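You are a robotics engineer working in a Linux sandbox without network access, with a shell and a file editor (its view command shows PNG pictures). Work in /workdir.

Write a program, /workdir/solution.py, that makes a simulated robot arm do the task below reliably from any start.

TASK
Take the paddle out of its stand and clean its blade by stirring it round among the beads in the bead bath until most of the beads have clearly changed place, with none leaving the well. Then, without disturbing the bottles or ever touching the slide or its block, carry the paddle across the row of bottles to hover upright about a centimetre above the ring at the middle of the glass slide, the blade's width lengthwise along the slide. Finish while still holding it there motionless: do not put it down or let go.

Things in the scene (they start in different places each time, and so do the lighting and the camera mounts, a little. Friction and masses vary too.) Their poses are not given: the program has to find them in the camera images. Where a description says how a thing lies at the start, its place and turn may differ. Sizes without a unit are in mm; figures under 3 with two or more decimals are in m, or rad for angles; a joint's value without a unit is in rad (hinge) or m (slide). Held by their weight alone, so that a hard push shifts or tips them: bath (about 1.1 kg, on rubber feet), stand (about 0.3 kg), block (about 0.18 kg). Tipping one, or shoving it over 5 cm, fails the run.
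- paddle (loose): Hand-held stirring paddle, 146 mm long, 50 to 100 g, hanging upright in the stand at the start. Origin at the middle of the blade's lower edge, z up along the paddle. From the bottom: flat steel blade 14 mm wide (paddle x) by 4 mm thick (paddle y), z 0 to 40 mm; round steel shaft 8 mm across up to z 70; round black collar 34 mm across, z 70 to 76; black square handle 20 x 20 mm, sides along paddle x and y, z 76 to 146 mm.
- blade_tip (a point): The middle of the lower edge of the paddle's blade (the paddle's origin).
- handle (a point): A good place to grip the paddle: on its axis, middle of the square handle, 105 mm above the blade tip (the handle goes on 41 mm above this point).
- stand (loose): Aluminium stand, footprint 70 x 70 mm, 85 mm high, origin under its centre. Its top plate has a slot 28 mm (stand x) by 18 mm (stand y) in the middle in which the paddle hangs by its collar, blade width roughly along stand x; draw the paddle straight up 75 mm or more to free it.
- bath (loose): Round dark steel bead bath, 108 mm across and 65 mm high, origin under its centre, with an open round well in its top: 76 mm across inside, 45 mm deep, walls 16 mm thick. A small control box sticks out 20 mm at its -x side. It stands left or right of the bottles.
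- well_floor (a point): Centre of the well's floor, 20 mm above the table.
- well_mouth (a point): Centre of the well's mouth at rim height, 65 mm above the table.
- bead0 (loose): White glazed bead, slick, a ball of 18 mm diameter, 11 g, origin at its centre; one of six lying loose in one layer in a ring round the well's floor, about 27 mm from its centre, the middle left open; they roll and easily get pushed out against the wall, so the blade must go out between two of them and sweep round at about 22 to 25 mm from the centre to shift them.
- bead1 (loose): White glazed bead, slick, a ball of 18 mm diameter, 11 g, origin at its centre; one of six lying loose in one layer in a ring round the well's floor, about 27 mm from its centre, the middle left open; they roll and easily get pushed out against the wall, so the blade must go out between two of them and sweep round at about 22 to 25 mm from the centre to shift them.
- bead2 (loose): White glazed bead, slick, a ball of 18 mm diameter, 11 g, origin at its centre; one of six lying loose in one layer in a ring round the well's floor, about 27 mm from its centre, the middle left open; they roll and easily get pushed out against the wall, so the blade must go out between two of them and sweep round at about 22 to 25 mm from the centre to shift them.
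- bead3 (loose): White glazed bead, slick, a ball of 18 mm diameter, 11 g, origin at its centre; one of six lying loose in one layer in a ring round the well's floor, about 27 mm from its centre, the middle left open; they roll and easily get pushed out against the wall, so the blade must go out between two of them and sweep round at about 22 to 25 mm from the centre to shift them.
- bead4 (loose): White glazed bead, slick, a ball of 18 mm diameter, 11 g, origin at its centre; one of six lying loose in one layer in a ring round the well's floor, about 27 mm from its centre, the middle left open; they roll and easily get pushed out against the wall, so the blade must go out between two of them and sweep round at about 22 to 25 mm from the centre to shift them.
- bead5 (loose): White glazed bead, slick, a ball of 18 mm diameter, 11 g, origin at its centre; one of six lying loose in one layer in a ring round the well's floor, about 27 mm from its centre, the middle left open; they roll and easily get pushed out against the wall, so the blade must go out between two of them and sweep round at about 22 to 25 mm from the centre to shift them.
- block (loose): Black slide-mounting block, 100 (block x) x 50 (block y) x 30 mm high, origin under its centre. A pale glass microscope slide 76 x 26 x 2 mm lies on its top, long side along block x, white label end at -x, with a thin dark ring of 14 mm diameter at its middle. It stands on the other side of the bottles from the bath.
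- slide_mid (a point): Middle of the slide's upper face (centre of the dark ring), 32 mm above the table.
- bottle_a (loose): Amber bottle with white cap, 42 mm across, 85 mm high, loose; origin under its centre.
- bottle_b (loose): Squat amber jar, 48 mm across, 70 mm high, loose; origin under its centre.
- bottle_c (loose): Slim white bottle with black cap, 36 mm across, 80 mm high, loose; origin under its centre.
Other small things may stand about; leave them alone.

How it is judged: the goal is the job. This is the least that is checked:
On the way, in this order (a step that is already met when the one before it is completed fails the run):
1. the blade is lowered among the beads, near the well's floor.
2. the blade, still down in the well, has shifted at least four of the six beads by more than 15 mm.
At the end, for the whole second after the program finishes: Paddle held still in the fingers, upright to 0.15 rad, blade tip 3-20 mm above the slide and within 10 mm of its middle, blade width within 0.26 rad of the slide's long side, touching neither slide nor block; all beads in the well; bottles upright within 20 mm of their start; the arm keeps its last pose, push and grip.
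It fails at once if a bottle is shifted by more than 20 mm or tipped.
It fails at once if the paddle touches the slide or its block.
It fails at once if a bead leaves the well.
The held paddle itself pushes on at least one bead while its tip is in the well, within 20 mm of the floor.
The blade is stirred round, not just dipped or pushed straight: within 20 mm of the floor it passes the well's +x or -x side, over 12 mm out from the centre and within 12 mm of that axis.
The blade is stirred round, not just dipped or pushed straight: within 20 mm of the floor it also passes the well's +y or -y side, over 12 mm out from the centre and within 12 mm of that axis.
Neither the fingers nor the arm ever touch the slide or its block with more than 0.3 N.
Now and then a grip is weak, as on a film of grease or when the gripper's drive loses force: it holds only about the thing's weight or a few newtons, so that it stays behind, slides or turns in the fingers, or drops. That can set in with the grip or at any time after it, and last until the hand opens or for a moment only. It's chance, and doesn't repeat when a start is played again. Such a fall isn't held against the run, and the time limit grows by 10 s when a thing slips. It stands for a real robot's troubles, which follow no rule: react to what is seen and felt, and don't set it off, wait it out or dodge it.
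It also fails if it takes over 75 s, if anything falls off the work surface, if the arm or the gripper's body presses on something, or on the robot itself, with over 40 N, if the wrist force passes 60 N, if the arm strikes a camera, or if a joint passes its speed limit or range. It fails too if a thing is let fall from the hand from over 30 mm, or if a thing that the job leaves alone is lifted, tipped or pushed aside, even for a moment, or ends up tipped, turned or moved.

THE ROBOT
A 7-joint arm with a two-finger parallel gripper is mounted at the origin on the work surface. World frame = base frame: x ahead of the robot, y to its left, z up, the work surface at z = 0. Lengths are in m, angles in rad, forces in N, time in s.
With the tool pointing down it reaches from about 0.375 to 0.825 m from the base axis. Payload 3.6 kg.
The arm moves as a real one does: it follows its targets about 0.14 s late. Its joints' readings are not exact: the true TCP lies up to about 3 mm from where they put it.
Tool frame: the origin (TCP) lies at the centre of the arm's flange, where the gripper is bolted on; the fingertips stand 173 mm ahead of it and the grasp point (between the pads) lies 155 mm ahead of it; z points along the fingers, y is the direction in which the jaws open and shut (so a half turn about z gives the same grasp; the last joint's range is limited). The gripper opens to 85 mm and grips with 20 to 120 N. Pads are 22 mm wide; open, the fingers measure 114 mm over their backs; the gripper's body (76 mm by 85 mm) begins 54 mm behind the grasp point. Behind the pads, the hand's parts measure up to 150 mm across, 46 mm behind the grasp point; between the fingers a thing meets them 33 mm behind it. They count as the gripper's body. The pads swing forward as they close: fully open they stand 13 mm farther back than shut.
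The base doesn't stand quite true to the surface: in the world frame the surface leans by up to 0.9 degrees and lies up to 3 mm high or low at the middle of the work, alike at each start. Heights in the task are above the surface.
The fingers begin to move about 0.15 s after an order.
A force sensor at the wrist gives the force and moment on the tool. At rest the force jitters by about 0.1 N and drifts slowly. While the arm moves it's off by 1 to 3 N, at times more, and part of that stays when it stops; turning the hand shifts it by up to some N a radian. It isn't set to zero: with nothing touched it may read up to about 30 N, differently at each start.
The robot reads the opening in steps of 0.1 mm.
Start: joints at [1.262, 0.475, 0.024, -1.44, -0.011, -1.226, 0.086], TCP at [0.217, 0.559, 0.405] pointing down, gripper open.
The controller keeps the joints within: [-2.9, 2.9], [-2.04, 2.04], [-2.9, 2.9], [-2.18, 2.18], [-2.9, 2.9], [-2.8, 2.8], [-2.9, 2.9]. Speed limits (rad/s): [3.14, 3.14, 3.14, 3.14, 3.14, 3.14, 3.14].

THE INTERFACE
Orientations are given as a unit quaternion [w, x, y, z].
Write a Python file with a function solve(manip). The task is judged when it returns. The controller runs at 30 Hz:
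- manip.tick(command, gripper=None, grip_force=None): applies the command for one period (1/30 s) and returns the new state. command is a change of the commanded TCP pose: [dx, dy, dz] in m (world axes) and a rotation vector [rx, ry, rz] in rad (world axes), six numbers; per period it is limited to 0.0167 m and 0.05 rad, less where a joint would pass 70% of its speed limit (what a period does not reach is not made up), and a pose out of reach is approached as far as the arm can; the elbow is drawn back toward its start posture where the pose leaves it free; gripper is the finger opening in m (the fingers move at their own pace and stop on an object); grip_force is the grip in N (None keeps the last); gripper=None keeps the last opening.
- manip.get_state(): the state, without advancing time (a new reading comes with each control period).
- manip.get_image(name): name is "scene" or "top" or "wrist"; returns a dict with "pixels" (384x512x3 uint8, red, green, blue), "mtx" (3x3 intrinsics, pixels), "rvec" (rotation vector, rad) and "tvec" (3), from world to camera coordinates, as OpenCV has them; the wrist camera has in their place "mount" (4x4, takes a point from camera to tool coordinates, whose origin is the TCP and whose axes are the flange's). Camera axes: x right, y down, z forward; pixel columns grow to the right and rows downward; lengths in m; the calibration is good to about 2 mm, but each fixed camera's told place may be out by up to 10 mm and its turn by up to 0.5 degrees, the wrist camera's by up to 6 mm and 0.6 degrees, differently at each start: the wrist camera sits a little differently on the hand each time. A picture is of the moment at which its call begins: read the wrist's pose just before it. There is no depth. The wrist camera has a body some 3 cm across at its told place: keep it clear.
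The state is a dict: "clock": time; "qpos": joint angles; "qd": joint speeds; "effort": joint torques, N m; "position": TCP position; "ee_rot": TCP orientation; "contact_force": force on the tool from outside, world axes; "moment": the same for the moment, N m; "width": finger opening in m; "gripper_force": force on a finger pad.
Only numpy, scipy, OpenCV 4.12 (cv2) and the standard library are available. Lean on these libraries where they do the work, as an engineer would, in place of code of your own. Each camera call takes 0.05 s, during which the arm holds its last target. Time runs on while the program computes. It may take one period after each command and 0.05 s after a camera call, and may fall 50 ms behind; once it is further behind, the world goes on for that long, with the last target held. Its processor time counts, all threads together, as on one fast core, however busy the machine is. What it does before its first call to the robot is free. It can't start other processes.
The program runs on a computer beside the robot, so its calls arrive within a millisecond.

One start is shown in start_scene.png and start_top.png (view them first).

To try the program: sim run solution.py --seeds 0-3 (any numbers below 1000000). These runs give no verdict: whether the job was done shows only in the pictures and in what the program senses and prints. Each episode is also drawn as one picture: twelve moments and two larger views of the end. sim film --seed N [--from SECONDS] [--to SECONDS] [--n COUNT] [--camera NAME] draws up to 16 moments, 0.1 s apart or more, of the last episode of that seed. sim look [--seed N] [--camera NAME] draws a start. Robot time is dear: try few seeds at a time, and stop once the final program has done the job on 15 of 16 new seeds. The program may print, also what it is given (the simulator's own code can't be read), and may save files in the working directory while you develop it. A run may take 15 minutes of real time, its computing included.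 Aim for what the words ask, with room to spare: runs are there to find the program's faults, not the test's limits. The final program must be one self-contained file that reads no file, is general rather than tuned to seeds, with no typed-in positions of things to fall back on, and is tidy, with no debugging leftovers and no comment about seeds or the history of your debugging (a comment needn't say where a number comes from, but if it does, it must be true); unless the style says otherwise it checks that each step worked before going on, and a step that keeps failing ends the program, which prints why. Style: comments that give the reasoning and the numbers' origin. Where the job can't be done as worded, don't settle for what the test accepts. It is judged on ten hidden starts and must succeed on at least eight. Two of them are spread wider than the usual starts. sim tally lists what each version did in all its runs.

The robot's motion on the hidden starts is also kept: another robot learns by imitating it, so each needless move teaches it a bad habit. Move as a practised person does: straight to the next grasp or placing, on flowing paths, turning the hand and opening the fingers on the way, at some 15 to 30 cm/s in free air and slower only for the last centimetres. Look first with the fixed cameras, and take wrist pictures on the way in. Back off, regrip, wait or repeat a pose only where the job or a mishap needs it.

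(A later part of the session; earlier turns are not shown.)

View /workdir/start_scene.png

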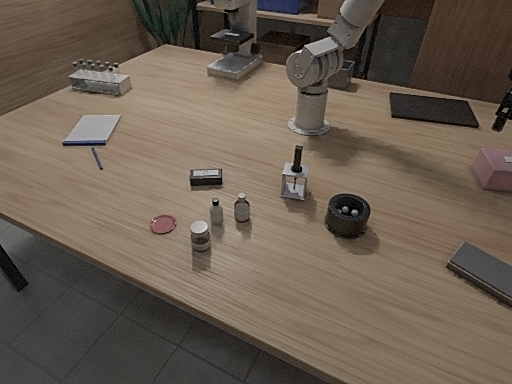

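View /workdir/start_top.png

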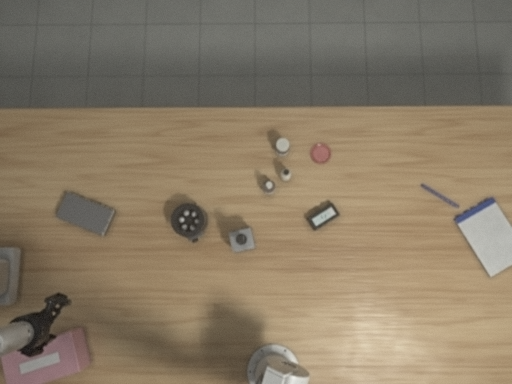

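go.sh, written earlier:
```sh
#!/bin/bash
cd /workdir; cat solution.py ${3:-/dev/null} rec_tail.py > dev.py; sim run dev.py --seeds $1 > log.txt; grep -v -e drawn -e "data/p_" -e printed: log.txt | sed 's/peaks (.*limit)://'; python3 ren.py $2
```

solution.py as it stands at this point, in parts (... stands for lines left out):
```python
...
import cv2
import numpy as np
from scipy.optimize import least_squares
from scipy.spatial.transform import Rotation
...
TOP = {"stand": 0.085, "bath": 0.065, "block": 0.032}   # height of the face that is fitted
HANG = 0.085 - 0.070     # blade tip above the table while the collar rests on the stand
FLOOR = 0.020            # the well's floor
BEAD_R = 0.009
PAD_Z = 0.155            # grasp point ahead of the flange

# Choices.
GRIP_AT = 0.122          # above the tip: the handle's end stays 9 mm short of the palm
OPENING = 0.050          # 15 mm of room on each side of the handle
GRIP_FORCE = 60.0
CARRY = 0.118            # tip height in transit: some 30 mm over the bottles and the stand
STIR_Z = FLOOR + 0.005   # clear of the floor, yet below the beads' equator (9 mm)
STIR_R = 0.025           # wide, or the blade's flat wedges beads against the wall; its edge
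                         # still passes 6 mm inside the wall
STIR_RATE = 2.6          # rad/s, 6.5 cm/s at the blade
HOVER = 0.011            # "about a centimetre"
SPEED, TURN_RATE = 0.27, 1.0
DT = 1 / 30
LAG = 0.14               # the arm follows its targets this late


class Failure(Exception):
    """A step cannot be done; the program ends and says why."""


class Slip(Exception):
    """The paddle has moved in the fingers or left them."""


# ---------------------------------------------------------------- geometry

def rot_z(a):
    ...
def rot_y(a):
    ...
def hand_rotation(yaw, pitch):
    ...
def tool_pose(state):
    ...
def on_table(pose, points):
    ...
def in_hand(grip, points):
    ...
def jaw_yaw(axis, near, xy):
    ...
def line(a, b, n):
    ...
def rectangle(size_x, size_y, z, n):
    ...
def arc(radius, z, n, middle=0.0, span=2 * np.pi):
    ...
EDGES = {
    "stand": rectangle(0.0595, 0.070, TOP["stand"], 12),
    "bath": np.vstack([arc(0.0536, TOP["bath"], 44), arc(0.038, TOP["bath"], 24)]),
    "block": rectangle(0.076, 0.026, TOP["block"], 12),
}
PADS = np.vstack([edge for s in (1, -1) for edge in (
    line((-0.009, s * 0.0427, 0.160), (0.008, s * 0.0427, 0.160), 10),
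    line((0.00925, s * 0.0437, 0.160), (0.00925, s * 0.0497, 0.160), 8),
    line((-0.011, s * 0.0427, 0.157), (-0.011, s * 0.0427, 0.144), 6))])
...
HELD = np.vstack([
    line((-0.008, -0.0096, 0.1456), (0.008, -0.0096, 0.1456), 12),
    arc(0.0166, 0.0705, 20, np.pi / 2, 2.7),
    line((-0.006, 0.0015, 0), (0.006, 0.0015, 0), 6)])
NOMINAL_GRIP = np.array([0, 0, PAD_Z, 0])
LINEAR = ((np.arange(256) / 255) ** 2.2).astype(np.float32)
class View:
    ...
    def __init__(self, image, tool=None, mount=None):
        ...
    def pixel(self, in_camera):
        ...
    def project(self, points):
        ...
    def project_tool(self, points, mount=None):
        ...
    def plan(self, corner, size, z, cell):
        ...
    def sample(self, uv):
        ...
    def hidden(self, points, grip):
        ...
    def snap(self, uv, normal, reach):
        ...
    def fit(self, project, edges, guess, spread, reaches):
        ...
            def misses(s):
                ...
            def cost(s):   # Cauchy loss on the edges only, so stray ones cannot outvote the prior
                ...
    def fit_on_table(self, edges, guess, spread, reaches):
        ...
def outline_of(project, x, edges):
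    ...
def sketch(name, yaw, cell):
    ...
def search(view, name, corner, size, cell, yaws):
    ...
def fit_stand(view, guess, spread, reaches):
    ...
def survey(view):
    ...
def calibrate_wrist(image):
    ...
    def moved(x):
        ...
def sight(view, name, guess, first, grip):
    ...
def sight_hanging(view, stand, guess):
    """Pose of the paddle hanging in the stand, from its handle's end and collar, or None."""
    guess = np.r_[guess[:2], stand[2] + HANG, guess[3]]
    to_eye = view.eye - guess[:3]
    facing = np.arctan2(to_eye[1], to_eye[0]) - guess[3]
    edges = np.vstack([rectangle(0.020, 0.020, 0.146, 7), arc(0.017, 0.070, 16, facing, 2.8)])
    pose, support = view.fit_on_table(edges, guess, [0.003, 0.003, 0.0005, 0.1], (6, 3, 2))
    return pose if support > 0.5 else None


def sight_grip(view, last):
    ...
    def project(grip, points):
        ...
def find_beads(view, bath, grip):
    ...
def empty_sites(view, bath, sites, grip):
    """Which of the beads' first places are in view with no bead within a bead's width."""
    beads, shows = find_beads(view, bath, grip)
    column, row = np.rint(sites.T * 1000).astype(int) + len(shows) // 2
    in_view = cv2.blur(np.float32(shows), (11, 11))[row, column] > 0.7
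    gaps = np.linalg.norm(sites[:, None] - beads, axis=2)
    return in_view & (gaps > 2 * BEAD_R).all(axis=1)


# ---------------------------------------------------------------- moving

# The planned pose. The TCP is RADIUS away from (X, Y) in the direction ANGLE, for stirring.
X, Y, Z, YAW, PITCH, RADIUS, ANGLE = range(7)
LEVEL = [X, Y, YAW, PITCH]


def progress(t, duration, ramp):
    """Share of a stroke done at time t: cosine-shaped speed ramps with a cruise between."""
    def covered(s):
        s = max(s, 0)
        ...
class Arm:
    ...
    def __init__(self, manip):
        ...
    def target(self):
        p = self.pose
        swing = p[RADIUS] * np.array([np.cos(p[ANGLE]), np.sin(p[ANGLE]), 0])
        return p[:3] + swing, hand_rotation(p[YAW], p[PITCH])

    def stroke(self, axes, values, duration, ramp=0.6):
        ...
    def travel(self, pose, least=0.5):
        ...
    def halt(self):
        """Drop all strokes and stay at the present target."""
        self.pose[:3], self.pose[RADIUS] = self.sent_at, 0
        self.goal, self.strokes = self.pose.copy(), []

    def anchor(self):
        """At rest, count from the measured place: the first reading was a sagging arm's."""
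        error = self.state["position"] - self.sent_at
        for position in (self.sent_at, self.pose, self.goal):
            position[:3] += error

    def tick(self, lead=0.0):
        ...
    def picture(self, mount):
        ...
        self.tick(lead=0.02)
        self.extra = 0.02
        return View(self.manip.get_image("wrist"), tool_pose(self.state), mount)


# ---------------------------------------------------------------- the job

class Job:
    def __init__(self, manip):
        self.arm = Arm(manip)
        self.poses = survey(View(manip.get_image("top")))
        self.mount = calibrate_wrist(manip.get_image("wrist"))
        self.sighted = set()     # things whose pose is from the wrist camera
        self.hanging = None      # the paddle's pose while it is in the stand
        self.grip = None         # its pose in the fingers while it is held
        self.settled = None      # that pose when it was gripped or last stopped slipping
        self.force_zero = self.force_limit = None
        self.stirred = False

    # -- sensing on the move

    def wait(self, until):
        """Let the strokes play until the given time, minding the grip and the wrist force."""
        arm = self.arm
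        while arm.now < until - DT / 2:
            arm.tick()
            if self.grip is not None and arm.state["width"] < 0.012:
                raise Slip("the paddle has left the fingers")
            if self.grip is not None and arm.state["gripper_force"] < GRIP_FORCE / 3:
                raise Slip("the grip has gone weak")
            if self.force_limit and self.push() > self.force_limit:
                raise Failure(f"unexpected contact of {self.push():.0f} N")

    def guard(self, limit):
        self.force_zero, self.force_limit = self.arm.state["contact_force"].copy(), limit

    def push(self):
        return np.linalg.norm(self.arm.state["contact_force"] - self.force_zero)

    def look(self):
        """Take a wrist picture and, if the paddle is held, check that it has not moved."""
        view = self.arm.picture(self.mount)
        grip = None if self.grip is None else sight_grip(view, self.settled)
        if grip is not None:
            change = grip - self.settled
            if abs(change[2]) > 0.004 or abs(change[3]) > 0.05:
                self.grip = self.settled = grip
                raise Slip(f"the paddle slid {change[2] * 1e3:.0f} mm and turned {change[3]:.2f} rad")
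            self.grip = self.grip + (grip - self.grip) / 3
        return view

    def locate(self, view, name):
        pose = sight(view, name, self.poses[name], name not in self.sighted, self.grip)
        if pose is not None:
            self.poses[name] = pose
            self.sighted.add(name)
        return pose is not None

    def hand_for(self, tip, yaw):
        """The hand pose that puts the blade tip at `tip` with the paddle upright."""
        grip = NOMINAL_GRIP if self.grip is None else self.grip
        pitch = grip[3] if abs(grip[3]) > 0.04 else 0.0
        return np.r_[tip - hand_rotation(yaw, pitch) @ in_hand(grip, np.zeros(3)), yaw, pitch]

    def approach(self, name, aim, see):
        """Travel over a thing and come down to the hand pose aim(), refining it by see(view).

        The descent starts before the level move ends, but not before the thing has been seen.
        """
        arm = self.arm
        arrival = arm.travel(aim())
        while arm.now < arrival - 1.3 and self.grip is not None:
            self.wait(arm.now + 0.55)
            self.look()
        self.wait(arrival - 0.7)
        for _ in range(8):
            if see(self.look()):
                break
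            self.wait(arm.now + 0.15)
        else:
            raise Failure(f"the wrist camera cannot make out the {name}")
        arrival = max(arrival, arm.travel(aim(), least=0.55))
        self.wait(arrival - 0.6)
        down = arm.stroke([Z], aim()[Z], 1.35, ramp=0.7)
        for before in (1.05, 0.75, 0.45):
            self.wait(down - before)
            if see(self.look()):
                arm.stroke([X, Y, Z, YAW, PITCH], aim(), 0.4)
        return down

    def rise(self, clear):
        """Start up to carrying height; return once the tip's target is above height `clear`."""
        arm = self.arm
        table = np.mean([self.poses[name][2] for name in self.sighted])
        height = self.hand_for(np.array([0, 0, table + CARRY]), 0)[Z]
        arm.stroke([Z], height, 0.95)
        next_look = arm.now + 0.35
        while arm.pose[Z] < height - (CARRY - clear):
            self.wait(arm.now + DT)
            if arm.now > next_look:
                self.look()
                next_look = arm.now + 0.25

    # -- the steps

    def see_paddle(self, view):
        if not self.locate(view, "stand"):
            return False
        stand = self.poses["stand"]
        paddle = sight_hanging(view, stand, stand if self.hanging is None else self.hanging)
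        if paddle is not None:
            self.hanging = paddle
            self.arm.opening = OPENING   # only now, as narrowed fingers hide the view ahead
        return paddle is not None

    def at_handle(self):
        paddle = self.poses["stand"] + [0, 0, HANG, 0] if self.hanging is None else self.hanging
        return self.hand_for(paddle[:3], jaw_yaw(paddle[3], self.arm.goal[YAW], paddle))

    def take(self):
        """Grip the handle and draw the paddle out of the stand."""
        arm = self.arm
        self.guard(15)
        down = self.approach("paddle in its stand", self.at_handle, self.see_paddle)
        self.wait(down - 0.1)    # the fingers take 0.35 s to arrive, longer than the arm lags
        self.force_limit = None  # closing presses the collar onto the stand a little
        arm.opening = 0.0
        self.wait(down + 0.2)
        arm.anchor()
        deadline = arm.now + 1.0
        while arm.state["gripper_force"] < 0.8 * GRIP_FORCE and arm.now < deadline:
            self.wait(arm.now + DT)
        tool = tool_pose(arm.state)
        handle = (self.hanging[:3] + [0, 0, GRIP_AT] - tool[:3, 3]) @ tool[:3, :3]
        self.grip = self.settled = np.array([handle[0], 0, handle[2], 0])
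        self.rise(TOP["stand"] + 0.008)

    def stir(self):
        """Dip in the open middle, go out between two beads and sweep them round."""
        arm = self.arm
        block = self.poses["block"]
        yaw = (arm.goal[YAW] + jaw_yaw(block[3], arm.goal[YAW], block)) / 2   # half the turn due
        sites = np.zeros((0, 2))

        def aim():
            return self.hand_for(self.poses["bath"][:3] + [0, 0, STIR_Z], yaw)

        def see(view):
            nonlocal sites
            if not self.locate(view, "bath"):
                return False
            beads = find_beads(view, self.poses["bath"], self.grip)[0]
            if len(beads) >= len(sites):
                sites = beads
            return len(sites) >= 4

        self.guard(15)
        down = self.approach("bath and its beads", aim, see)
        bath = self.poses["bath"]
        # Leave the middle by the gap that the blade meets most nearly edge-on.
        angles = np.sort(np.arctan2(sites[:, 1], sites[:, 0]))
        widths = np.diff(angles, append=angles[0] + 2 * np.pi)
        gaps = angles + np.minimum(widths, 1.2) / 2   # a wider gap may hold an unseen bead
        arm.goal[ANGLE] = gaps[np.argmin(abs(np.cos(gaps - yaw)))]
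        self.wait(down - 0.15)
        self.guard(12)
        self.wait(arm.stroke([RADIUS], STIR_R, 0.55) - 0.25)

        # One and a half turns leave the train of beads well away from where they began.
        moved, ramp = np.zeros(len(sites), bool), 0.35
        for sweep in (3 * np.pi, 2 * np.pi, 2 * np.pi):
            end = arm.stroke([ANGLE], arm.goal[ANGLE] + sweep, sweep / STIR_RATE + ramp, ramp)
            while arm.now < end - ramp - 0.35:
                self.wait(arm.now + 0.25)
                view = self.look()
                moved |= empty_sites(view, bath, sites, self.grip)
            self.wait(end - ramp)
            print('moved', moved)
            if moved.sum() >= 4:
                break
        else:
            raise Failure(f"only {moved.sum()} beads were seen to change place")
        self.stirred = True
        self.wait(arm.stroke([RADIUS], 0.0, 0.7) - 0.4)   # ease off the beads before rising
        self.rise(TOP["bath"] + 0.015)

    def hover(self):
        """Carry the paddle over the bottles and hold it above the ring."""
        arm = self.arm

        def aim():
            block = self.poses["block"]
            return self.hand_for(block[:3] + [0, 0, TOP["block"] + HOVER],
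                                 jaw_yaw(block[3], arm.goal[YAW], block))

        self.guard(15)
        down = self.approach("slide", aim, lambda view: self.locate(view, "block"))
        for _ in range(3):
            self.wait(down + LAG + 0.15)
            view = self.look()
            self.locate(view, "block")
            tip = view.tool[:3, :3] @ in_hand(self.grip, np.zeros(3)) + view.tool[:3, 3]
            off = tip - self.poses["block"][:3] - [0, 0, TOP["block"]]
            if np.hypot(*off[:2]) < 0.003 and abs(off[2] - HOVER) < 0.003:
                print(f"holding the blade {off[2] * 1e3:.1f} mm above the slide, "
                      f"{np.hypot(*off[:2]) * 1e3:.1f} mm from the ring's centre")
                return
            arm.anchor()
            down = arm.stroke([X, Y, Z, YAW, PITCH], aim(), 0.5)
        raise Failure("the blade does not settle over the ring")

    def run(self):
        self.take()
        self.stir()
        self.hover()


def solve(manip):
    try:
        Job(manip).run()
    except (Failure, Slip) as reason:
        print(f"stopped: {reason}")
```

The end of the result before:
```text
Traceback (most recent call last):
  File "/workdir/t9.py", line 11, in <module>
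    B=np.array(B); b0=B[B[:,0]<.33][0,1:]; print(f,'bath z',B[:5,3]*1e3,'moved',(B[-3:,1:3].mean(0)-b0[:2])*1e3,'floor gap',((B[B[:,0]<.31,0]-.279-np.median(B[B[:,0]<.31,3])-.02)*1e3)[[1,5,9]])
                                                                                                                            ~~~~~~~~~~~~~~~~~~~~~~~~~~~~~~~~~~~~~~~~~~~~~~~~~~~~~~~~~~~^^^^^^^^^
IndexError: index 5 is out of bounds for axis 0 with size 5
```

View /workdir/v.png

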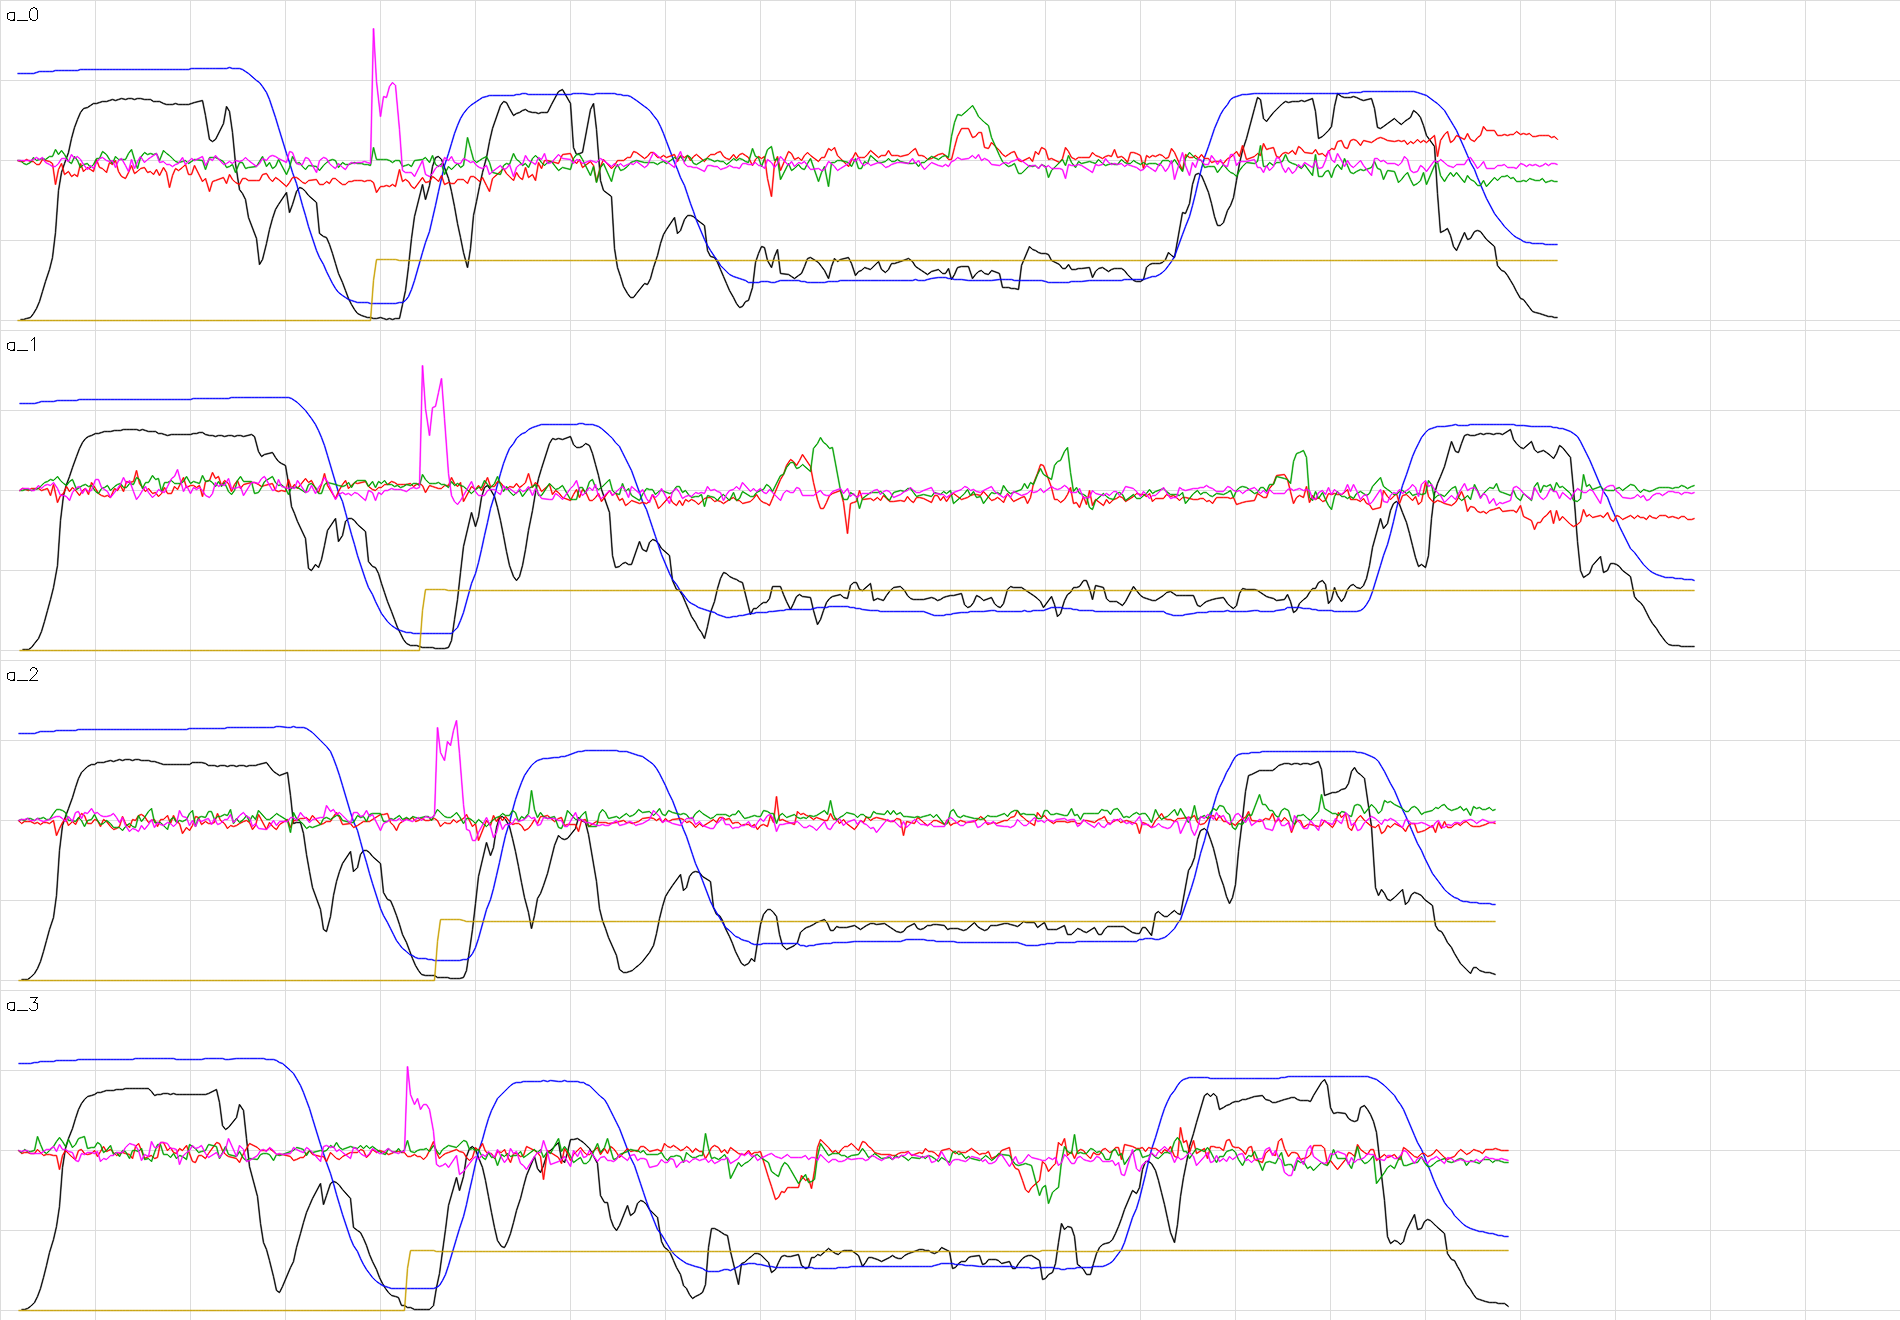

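```bash
cd /workdir; sed -i 's/\[\[1,5,9\]\]//' t9.py; python3 t9.py a_0 a_1 a_3
```

View /workdir/v.png

```text
a_0 bath z [-2.1 -2.4 -3.2 -3.7 -4.5] moved [-0.2 -0.4] floor gap [5.5 6.5 5.9 5.6 5.8]
  8.08 ang 258 r 14.4 [-3.2 -0.7  0.6]
  8.22 ang 249 r 25.5 [ 0.5 -2.8  1. ]
  8.72 ang 319 r 25.6 [-0.2 -3.1  0.4]
  10.05 ang 147 r 22.8 [-3.2 -4.   0.5]
  10.12 ang 158 r 20.9 [-6.3 -2.5  0.6]
  10.23 ang 178 r 19.4 [-7.2 -1.7  1.2]
  10.30 ang 190 r 19.5 [-6.4  0.8  1.3]
  10.37 ang 201 r 20.1 [-5.1  0.3  0.8]
  10.43 ang 211 r 21.3 [-3.   1.8  0.1]
a_1 bath z [-2.1 -2.7 -3.1 -3.7 -3.5] moved [-3.5 -5.5] floor gap [ 3.9  5.   6.3  5.2  4.2  4.5  4.1  4.2  4.2 13.9]
  8.22 ang 132 r 23.5 [-2.  -2.5 -1.1]
  8.28 ang 142 r 21.5 [-4.1 -3.1  0.2]
  8.35 ang 151 r 20.7 [-5.2 -3.1 -0.1]
  8.42 ang 163 r 20.6 [-5.5 -1.2  0.4]
  8.53 ang 184 r 22.0 [-4.7  0.7 -0.5]
  8.60 ang 189 r 22.1 [-4.5 -4.3 -0.1]
  8.67 ang 194 r 21.6 [-4.3 -4.9 -0.3]
  8.73 ang 206 r 20.9 [-5.2 -2.1 -0.4]
  8.92 ang 233 r 25.7 [ 0.7 -4.4  0.4]
  10.95 ang 173 r 22.8 [-5.2 -0.5  0.4]
  11.13 ang 196 r 23.2 [-3.1 -2.4  0.4]
  11.20 ang 204 r 21.9 [-4.5 -2.6  0.8]
  11.27 ang 217 r 21.8 [-2.9  0.6 -0. ]
  13.43 ang 168 r 22.6 [-3.5 -0.6 -0.2]
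  13.55 ang 187 r 23.1 [-2.8  0.5  0.3]
  13.62 ang 195 r 23.4 [-2.7 -2.9  0.2]
  13.68 ang 202 r 22.2 [-4.6 -2.2  0.4]
  13.75 ang 213 r 21.3 [-4.7 -0.   0.3]
a_3 bath z [-3.4 -3.4 -4.  -4.4 -4.7] moved [5.  2.9] floor gap [5.6 7.3 7.4 8.8 7.8]
  7.42 ang 199 r 2.8 [-1.5 -2.8  0. ]
  7.69 ang 258 r 26.5 [ 2.6  0.2 -0.6]
  8.12 ang 314 r 21.8 [-3.2 -3.4  0.7]
  8.19 ang 322 r 21.2 [-4.8 -3.8  0.2]
  8.26 ang 335 r 21.5 [-4.9 -0.8  0.4]
  8.32 ang 347 r 21.8 [-4.5 -0.7  0.2]
  8.44 ang 5 r 22.7 [-3.7 -1.1  0.2]
  8.51 ang 14 r 23.3 [-4.5 -0.6  0. ]
  8.57 ang 24 r 24.8 [-3.6 -0.3  0.2]
  10.79 ang 342 r 21.8 [-4.7 -0.4  0. ]
  10.86 ang 354 r 21.8 [-4.5  0.4  0.2]
  10.97 ang 8 r 22.7 [-2.9 -2.6 -0.2]
  11.04 ang 12 r 23.2 [-5.1 -3.3  0.2]
  11.11 ang 20 r 23.9 [-3.7 -2.   0.2]
  11.31 ang 60 r 32.3 [ 2.8  1.  -0.6]
```

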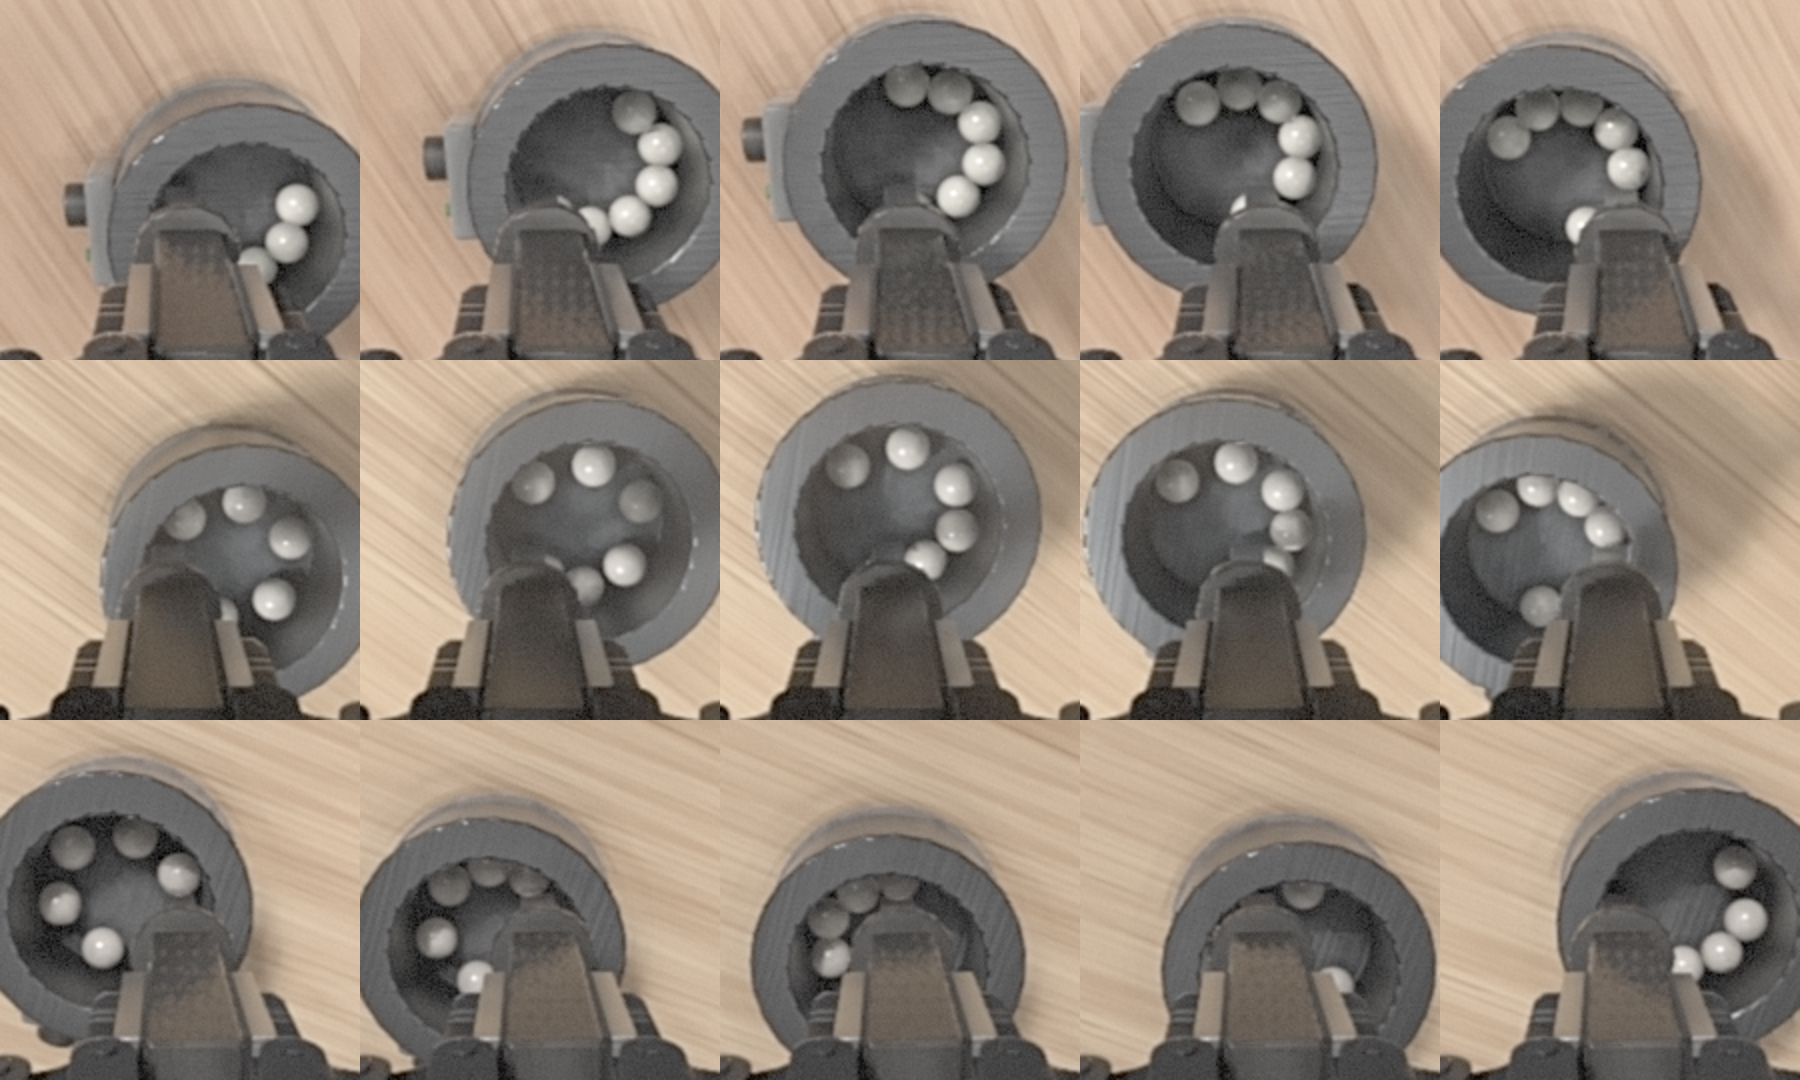

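```bash
cd /workdir; cat > ed.py <<'E'
s=open('solution.py').read()
def rep(a,b):
    global s
    assert s.count(a)==1,(s.count(a),a); s=s.replace(a,b)
def between(a,b,new):
    global s
    i=s.index(a); j=s.index(b,i) if b else len(s); s=s[:i]+new+s[j:]
def save(): open('solution.py','w').write(s)
E
python3 - <<'E'
from ed import *
between("STIR_R =","STIR_RATE",'''# Half-axes of the stirring loop, across and along the blade. Along it, the blade's edge passes
# 6 mm inside the wall. Across it, the blade runs edge first and must be on the beads' own track
# (38 - 9 mm), or its flat wedges them against the wall and shoves the bath.
STIR_LOOP = np.array([0.029, 0.025])
''')
rep("FLOOR + 0.005 ","FLOOR + 0.004 ")
rep("HOVER = 0.011 ","HOVER = 0.010 ")
rep("rad/s, 6.5 cm/s","rad/s, 7 cm/s")
rep("""# The planned pose. The TCP is RADIUS away from (X, Y) in the direction ANGLE, for stirring.
X, Y, Z, YAW, PITCH, RADIUS, ANGLE""","""# The planned pose. To stir, the TCP goes OUT from (X, Y) (1 is on the loop) at ANGLE from YAW.
X, Y, Z, YAW, PITCH, OUT, ANGLE""")
rep("""        swing = p[RADIUS] * np.array([np.cos(p[ANGLE]), np.sin(p[ANGLE]), 0])
        return p[:3] + swing,""","""        swing = np.r_[p[OUT] * STIR_LOOP * [np.cos(p[ANGLE]), np.sin(p[ANGLE])], 0]
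        return p[:3] + rot_z(p[YAW]) @ swing,""")
rep("self.pose[:3], self.pose[RADIUS]","self.pose[:3], self.pose[OUT]")
rep("rectangle(0.020, 0.020, 0.146, 7), arc(0.017, 0.070, 16, facing, 2.8)","rectangle(0.0194, 0.0194, 0.1456, 7), arc(0.0166, 0.0705, 16, facing, 2.8)")
rep('"""At rest, count from the measured place: the first reading was a sagging arm\'s."""','"""At rest, count on from the measured place, which takes out any standing error."""')
rep("[row, column] > 0.7","[row, column] > 0.6")
between("class Job:",None,'''class Job:
    def __init__(self, manip):
        self.arm = Arm(manip)
        self.poses = survey(View(manip.get_image("top")))
        self.mount = calibrate_wrist(manip.get_image("wrist"))
        self.sighted = set()     # things whose pose is from the wrist camera
        self.hanging = None      # the paddle's pose while it is in the stand
        self.grip = None         # its pose in the fingers while it is held
        self.settled = None      # that pose when it was gripped or last seen to have slipped
        self.trusted = True      # False while a grip known to be bad is being dealt with
        self.force_zero = self.force_limit = None
        self.stirred = False

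    # -- sensing on the move

    def wait(self, until):
        """Let the strokes play until the given time, minding the grip and the wrist force."""
        arm = self.arm
        while arm.now < until - DT / 2:
            arm.tick()
            if self.grip is not None and arm.state["width"] < 0.012:
                self.grip = None
                raise Slip("the paddle has left the fingers")
            if self.grip is not None and self.trusted and arm.state["gripper_force"] < GRIP_FORCE / 3:
                raise Slip("the grip has gone weak")
            push = np.linalg.norm(arm.state["contact_force"] - self.force_zero)
            if self.force_limit and push > self.force_limit:
                raise Contact(f"unexpected contact of {push:.0f} N")

    def guard(self, limit):
        self.force_zero, self.force_limit = self.arm.state["contact_force"].copy(), limit

    def look(self):
        """Take a wrist picture and, if the paddle is held, check that it has not moved."""
        view = self.arm.picture(self.mount)
        grip = None if self.grip is None else sight_grip(view, self.settled)
        if grip is not None:
            _, _, slid, turned = grip - self.settled
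            if abs(slid) > 0.004 or abs(turned) > 0.05:
                self.grip = self.settled = grip
                if self.trusted:
                    raise Slip(f"the paddle slid {slid * 1e3:.0f} mm and turned {turned:.2f} rad")
            self.grip = self.grip + (grip - self.grip) / 3
        return view

    def locate(self, view, name):
        pose = sight(view, name, self.poses[name], name not in self.sighted, self.grip)
        if pose is not None:
            self.poses[name] = pose
            self.sighted.add(name)
        return pose is not None

    def tip(self):
        tool = tool_pose(self.arm.state)
        return tool[:3, :3] @ in_hand(self.grip, np.zeros(3)) + tool[:3, 3]

    # -- ways of moving

    def hand_for(self, tip, yaw):
        """The hand pose that puts the blade tip at `tip` with the paddle upright."""
        grip = NOMINAL_GRIP if self.grip is None else self.grip
        pitch = grip[3] if abs(grip[3]) > 0.04 else 0.0
        return np.r_[tip - hand_rotation(yaw, pitch) @ in_hand(grip, np.zeros(3)), yaw, pitch]

    def approach(self, name, aim, see):
        """Travel over a thing and come down to the hand pose aim(), refining it by see(view).

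        The descent starts before the level move ends, but not before the thing has been seen.
        Returns the time at which it will end.
        """
        arm = self.arm
        arrival = arm.travel(aim())
        while arm.now < arrival - 1.3 and self.grip is not None:
            self.wait(arm.now + 0.5)
            self.look()
        self.wait(arrival - 0.7)
        for _ in range(10):
            if see(self.look()):
                break
            self.wait(arm.now + 0.1)
        else:
            raise Failure(f"the wrist camera cannot make out the {name}")
        arrival = max(arrival, arm.travel(aim(), least=0.55))
        self.wait(arrival - 0.62)
        duration = 0.7 + 6 * abs(aim()[Z] - arm.goal[Z])   # 1.3 s for the usual 10 cm
        down = arm.stroke([Z], aim()[Z], duration, ramp=0.7)
        for left in (0.78, 0.56, 0.34):
            self.wait(down - left * duration)
            see(self.look())
            arm.stroke(POSE, aim(), 0.4)
        return down

    def rise(self, clear):
        """Start up to carrying height; return once the tip's target is above height `clear`."""
        arm = self.arm
        table = np.mean([self.poses[name][2] for name in self.sighted])
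        height = self.hand_for(np.array([0, 0, table + CARRY]), 0)[Z]
        arm.stroke([Z], height, 0.95)
        next_look = arm.now + 0.3
        while arm.pose[Z] < height - (CARRY - clear):
            self.wait(arm.now + DT)
            if arm.now > next_look:
                self.look()
                next_look = arm.now + 0.2

    # -- the steps

    def take(self):
        """Grip the handle and draw the paddle out of the stand."""
        arm = self.arm

        def see(view):
            if not self.locate(view, "stand"):
                return False
            stand = self.poses["stand"]
            paddle = sight_hanging(view, stand, stand if self.hanging is None else self.hanging)
            if paddle is not None:
                self.hanging = paddle
                arm.opening = OPENING   # only now, as narrowed fingers hide the view ahead
            return paddle is not None

        def aim():
            paddle = self.poses["stand"] + [0, 0, HANG, 0] if self.hanging is None else self.hanging
            return self.hand_for(paddle[:3], jaw_yaw(paddle[3], arm.goal[YAW], paddle))

        self.guard(15)
        down = self.approach("paddle in its stand", aim, see)
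        self.wait(down - 0.1)    # the fingers take 0.35 s to arrive, longer than the arm lags
        self.guard(30)           # closing pads swing forward and press the collar on the stand
        arm.opening = 0.0
        while arm.state["gripper_force"] < GRIP_FORCE / 2 and arm.now < down + 0.8:
            self.wait(arm.now + DT)
        tool = tool_pose(arm.state)
        handle = (self.hanging[:3] + [0, 0, GRIP_AT] - tool[:3, 3]) @ tool[:3, :3]
        self.grip = self.settled = np.array([handle[0], 0, handle[2], 0])
        self.trusted = True
        self.rise(TOP["stand"] + 0.005)

    def stir(self):
        """Dip in the open middle, go out between two beads and sweep them round."""
        arm = self.arm
        block = self.poses["block"]
        yaw = (arm.goal[YAW] + jaw_yaw(block[3], arm.goal[YAW], block)) / 2   # half the turn due
        sites = np.zeros((0, 2))

        def aim():
            return self.hand_for(self.poses["bath"][:3] + [0, 0, STIR_Z], yaw)

        def see(view):
            nonlocal sites
            if not self.locate(view, "bath"):
                return False
            beads, _ = find_beads(view, self.poses["bath"], self.grip)
            if len(beads) >= len(sites):
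                sites = beads
            return len(sites) >= 4

        self.guard(15)
        down = self.approach("bath and its beads", aim, see)
        # Leave the middle by the gap that the blade meets most nearly edge-on.
        angles = np.sort(np.arctan2(sites[:, 1], sites[:, 0])) - yaw
        widths = np.diff(angles, append=angles[0] + 2 * np.pi)
        gaps = angles + np.minimum(widths, 1.2) / 2   # a wider gap may hold an unseen bead
        arm.goal[ANGLE] = gaps[np.argmin(abs(np.cos(gaps)))]
        self.wait(down - 0.15)
        self.wait(arm.stroke([OUT], 1.0, 0.55) - 0.25)

        # One and a half turns leave the train of beads well away from where they began.
        moved, ramp = np.zeros(len(sites), bool), 0.35
        for sweep in (3 * np.pi, 2 * np.pi, 2 * np.pi):
            end = arm.stroke([ANGLE], arm.goal[ANGLE] + sweep, sweep / STIR_RATE + ramp, ramp)
            while arm.now < end - ramp - 0.25:
                self.wait(arm.now + 0.17)
                view = self.look()
                if self.locate(view, "bath"):   # stay centred should the bath be nudged
                    arm.stroke([X, Y], aim()[:2], 0.6)
                moved |= empty_sites(view, self.poses["bath"], sites, self.grip)
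            self.wait(end - ramp)
            print(f"{moved.sum()} beads seen to have left their places")
            if moved.sum() >= 4:
                break
        else:
            raise Failure("the beads do not change place")
        self.stirred = True
        self.wait(arm.stroke([OUT], 0.0, 0.7) - 0.5)   # ease off the beads before rising
        self.rise(TOP["bath"] + 0.015)

    def hover(self):
        """Carry the paddle over the bottles and hold it above the ring."""
        arm = self.arm

        def aim():
            block = self.poses["block"]
            return self.hand_for(block[:3] + [0, 0, TOP["block"] + HOVER],
                                 jaw_yaw(block[3], arm.goal[YAW], block))

        self.guard(15)
        down = self.approach("slide", aim, lambda view: self.locate(view, "block"))
        for _ in range(3):
            self.wait(down + LAG + 0.15)
            self.locate(self.look(), "block")
            off = self.tip() - self.poses["block"][:3] - [0, 0, TOP["block"]]
            if np.hypot(*off[:2]) < 0.004 and abs(off[2] - HOVER) < 0.003:
                print(f"holding the blade {off[2] * 1e3:.1f} mm above the slide, "
                      f"{np.hypot(*off[:2]) * 1e3:.1f} mm from the ring's centre")
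                return
            arm.anchor()
            down = arm.stroke(POSE, aim(), 0.5)
        raise Failure("the blade does not settle over the ring")

    # -- mishaps

    def put_back(self):
        """Hang the paddle in the stand again, the one place where it can be gripped afresh."""
        arm = self.arm

        def aim():
            stand = self.poses["stand"]
            return self.hand_for(stand[:3] + [0, 0, HANG + 0.003],
                                 jaw_yaw(stand[3], arm.goal[YAW], stand))

        def see(view):   # the stand's place is known; these pictures are for the grip
            return True

        self.guard(15)
        if np.linalg.norm((self.tip() - self.poses["stand"][:3])[:2]) > 0.012:
            self.rise(CARRY - 0.015)
        self.wait(self.approach("stand", aim, see) + LAG)
        self.hanging = np.r_[self.tip(), self.poses["stand"][3]]
        self.grip = None

    def let_go(self):
        """Open the fingers and back off far enough for the camera to see the handle."""
        arm = self.arm
        arm.opening = OPENING
        self.guard(30)
        self.wait(arm.now + 0.25)
        height = self.hand_for(self.poses["stand"][:3] + [0, 0, HANG + 0.055], 0)[Z]
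        self.wait(arm.stroke([Z], max(height, arm.goal[Z]), 0.6) - 0.1)

    def recover(self):
        self.arm.halt()
        self.trusted = False
        try:
            if self.grip is not None:
                self.put_back()
        except Slip as slip:
            print(slip)
            self.arm.halt()
        self.let_go()

    def run(self):
        for _ in range(4):
            try:
                if self.grip is None:
                    self.take()
                if not self.stirred:
                    self.stir()
                return self.hover()
            except Slip as slip:
                print(f"{slip} at {self.arm.state['clock']:.1f} s")
                self.recover()
        raise Failure("the paddle keeps slipping")


def solve(manip):
    try:
        Job(manip).run()
    except Failure as reason:
        print(f"stopped: {reason}")
''')
rep("class Slip(Exception):",'''class Contact(Failure):
    """The wrist feels a push where none was expected."""


class Slip(Exception):''')
rep("LEVEL = [X, Y, YAW, PITCH]","POSE, LEVEL = [X, Y, Z, YAW, PITCH], [X, Y, YAW, PITCH]")
save()
E
./go.sh 0-7 b; python3 t9.py b_0 b_1 b_3 b_4 b_5
```

```text
seed 0: ran (17.39 s, 0.07 s of it while the program computed)
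   {'wrist_N': 8.78, 'joint_speed': 0.33}
    5 beads seen to have left their places
    holding the blade 11.3 mm above the slide, 0.6 mm from the ring's centre
seed 1: ran (16.5 s)
   {'wrist_N': 10.67, 'joint_speed': 0.45}
    5 beads seen to have left their places
    holding the blade 10.9 mm above the slide, 1.3 mm from the ring's centre
seed 2: ran (21.3 s)
   {'wrist_N': 9.58, 'joint_speed': 0.42}
    5 beads seen to have left their places
    the grip has gone weak at 11.8 s
    holding the blade 9.8 mm above the slide, 1.5 mm from the ring's centre
seed 3: ran (30.57 s, 0.13 s of it while the program computed)
   {'wrist_N': 27.82, 'joint_speed': 0.52}
    5 beads seen to have left their places
    the paddle slid 5 mm and turned 0.01 rad at 14.6 s
    the grip has gone weak at 22.8 s
    the paddle slid -7 mm and turned -0.08 rad at 28.1 s
    stopped: unexpected contact of 15 N
seed 4: ran (29.27 s, 0.06 s of it while the program computed)
   {'wrist_N': 10.36, 'joint_speed': 0.33}
    the paddle slid 6 mm and turned 0.00 rad at 10.8 s
    4 beads seen to have left their places
    holding the blade 10.6 mm above the slide, 1.6 mm from the ring's centre
seed 5: ran (23.02 s, 0.06 s of it while the program computed)
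   {'wrist_N': 14.05, 'joint_speed': 0.44}
    4 beads seen to have left their places
    the grip has gone weak at 13.4 s
    holding the blade 11.4 mm above the slide, 1.0 mm from the ring's centre
seed 6: ran (17.7 s, 0.07 s of it while the program computed)
   {'wrist_N': 8.17, 'joint_speed': 0.35}
    5 beads seen to have left their places
    holding the blade 10.6 mm above the slide, 3.2 mm from the ring's centre
seed 7: ran (19.11 s, 0.06 s of it while the program computed)
   {'wrist_N': 35.54, 'joint_speed': 0.28}
    5 beads seen to have left their places
    the paddle slid -8 mm and turned -0.09 rad at 14.9 s
    stopped: unexpected contact of 19 N
8 run
b_0 bath z [-2.2 -2.6 -3.  -4.  -4.6] moved [-0.1  0.3] floor gap [5.5 6.  7.3 7.1 6.4 6.2 6.2]
  8.01 ang 248 r 23.9 [ 1.8 -1.8  0.1]
  11.88 ang 63 r 23.6 [ 2.6  2.  -0. ]
b_1 bath z [-2.  -2.8 -3.5 -3.5 -4. ] moved [-6.3 -4.3] floor gap [ 3.9  4.9  5.2  5.8  6.5  5.4  5.2  5.6  6.   7.5 11.1]
  10.75 ang 130 r 25.7 [-1.9 -2.6 -0.6]
  10.87 ang 144 r 24.1 [-4.6 -3.3  0.3]
  10.93 ang 154 r 24.7 [-4.6 -2.3  0.2]
  11.00 ang 163 r 24.6 [-6.  -1.   0.1]
  11.12 ang 182 r 25.9 [-4.8  0.7 -0.3]
  11.18 ang 189 r 26.2 [-3.2 -0.   0.7]
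b_3 bath z [-3.5 -3.3 -4.1 -4.4 -4.4] moved [2.  0.8] floor gap [5.8 8.5 7.6 7.8 7.8 7.8 9.3 8.5]
  10.32 ang 308 r 24.7 [-2.1 -2.6  0.4]
  10.43 ang 322 r 24.8 [-5.4 -2.8 -0.2]
  10.50 ang 332 r 26.2 [-4.9 -1.7  0.8]
  10.57 ang 341 r 27.1 [-4.7 -0.9 -0.2]
  10.68 ang 359 r 28.4 [-4.9  0.4 -0.5]
  10.75 ang 7 r 28.9 [-4.7 -0.1 -0.5]
b_4 bath z [-1.8 -2.7 -2.9 -3.5 -4.7] moved [0.2 0.1] floor gap [ 6.2  7.   6.9  6.9  6.9  4.9  6.2  7.2  6.9  6.8  6.8  6.  13.5]
b_5 bath z [-3.4 -3.5 -4.4 -4.  -4. ] moved [-0.3 -0.1] floor gap [ 5.9  6.6  6.6  8.3  7.5  6.7  6.8  6.7  6.7  8.1 13.8]
```

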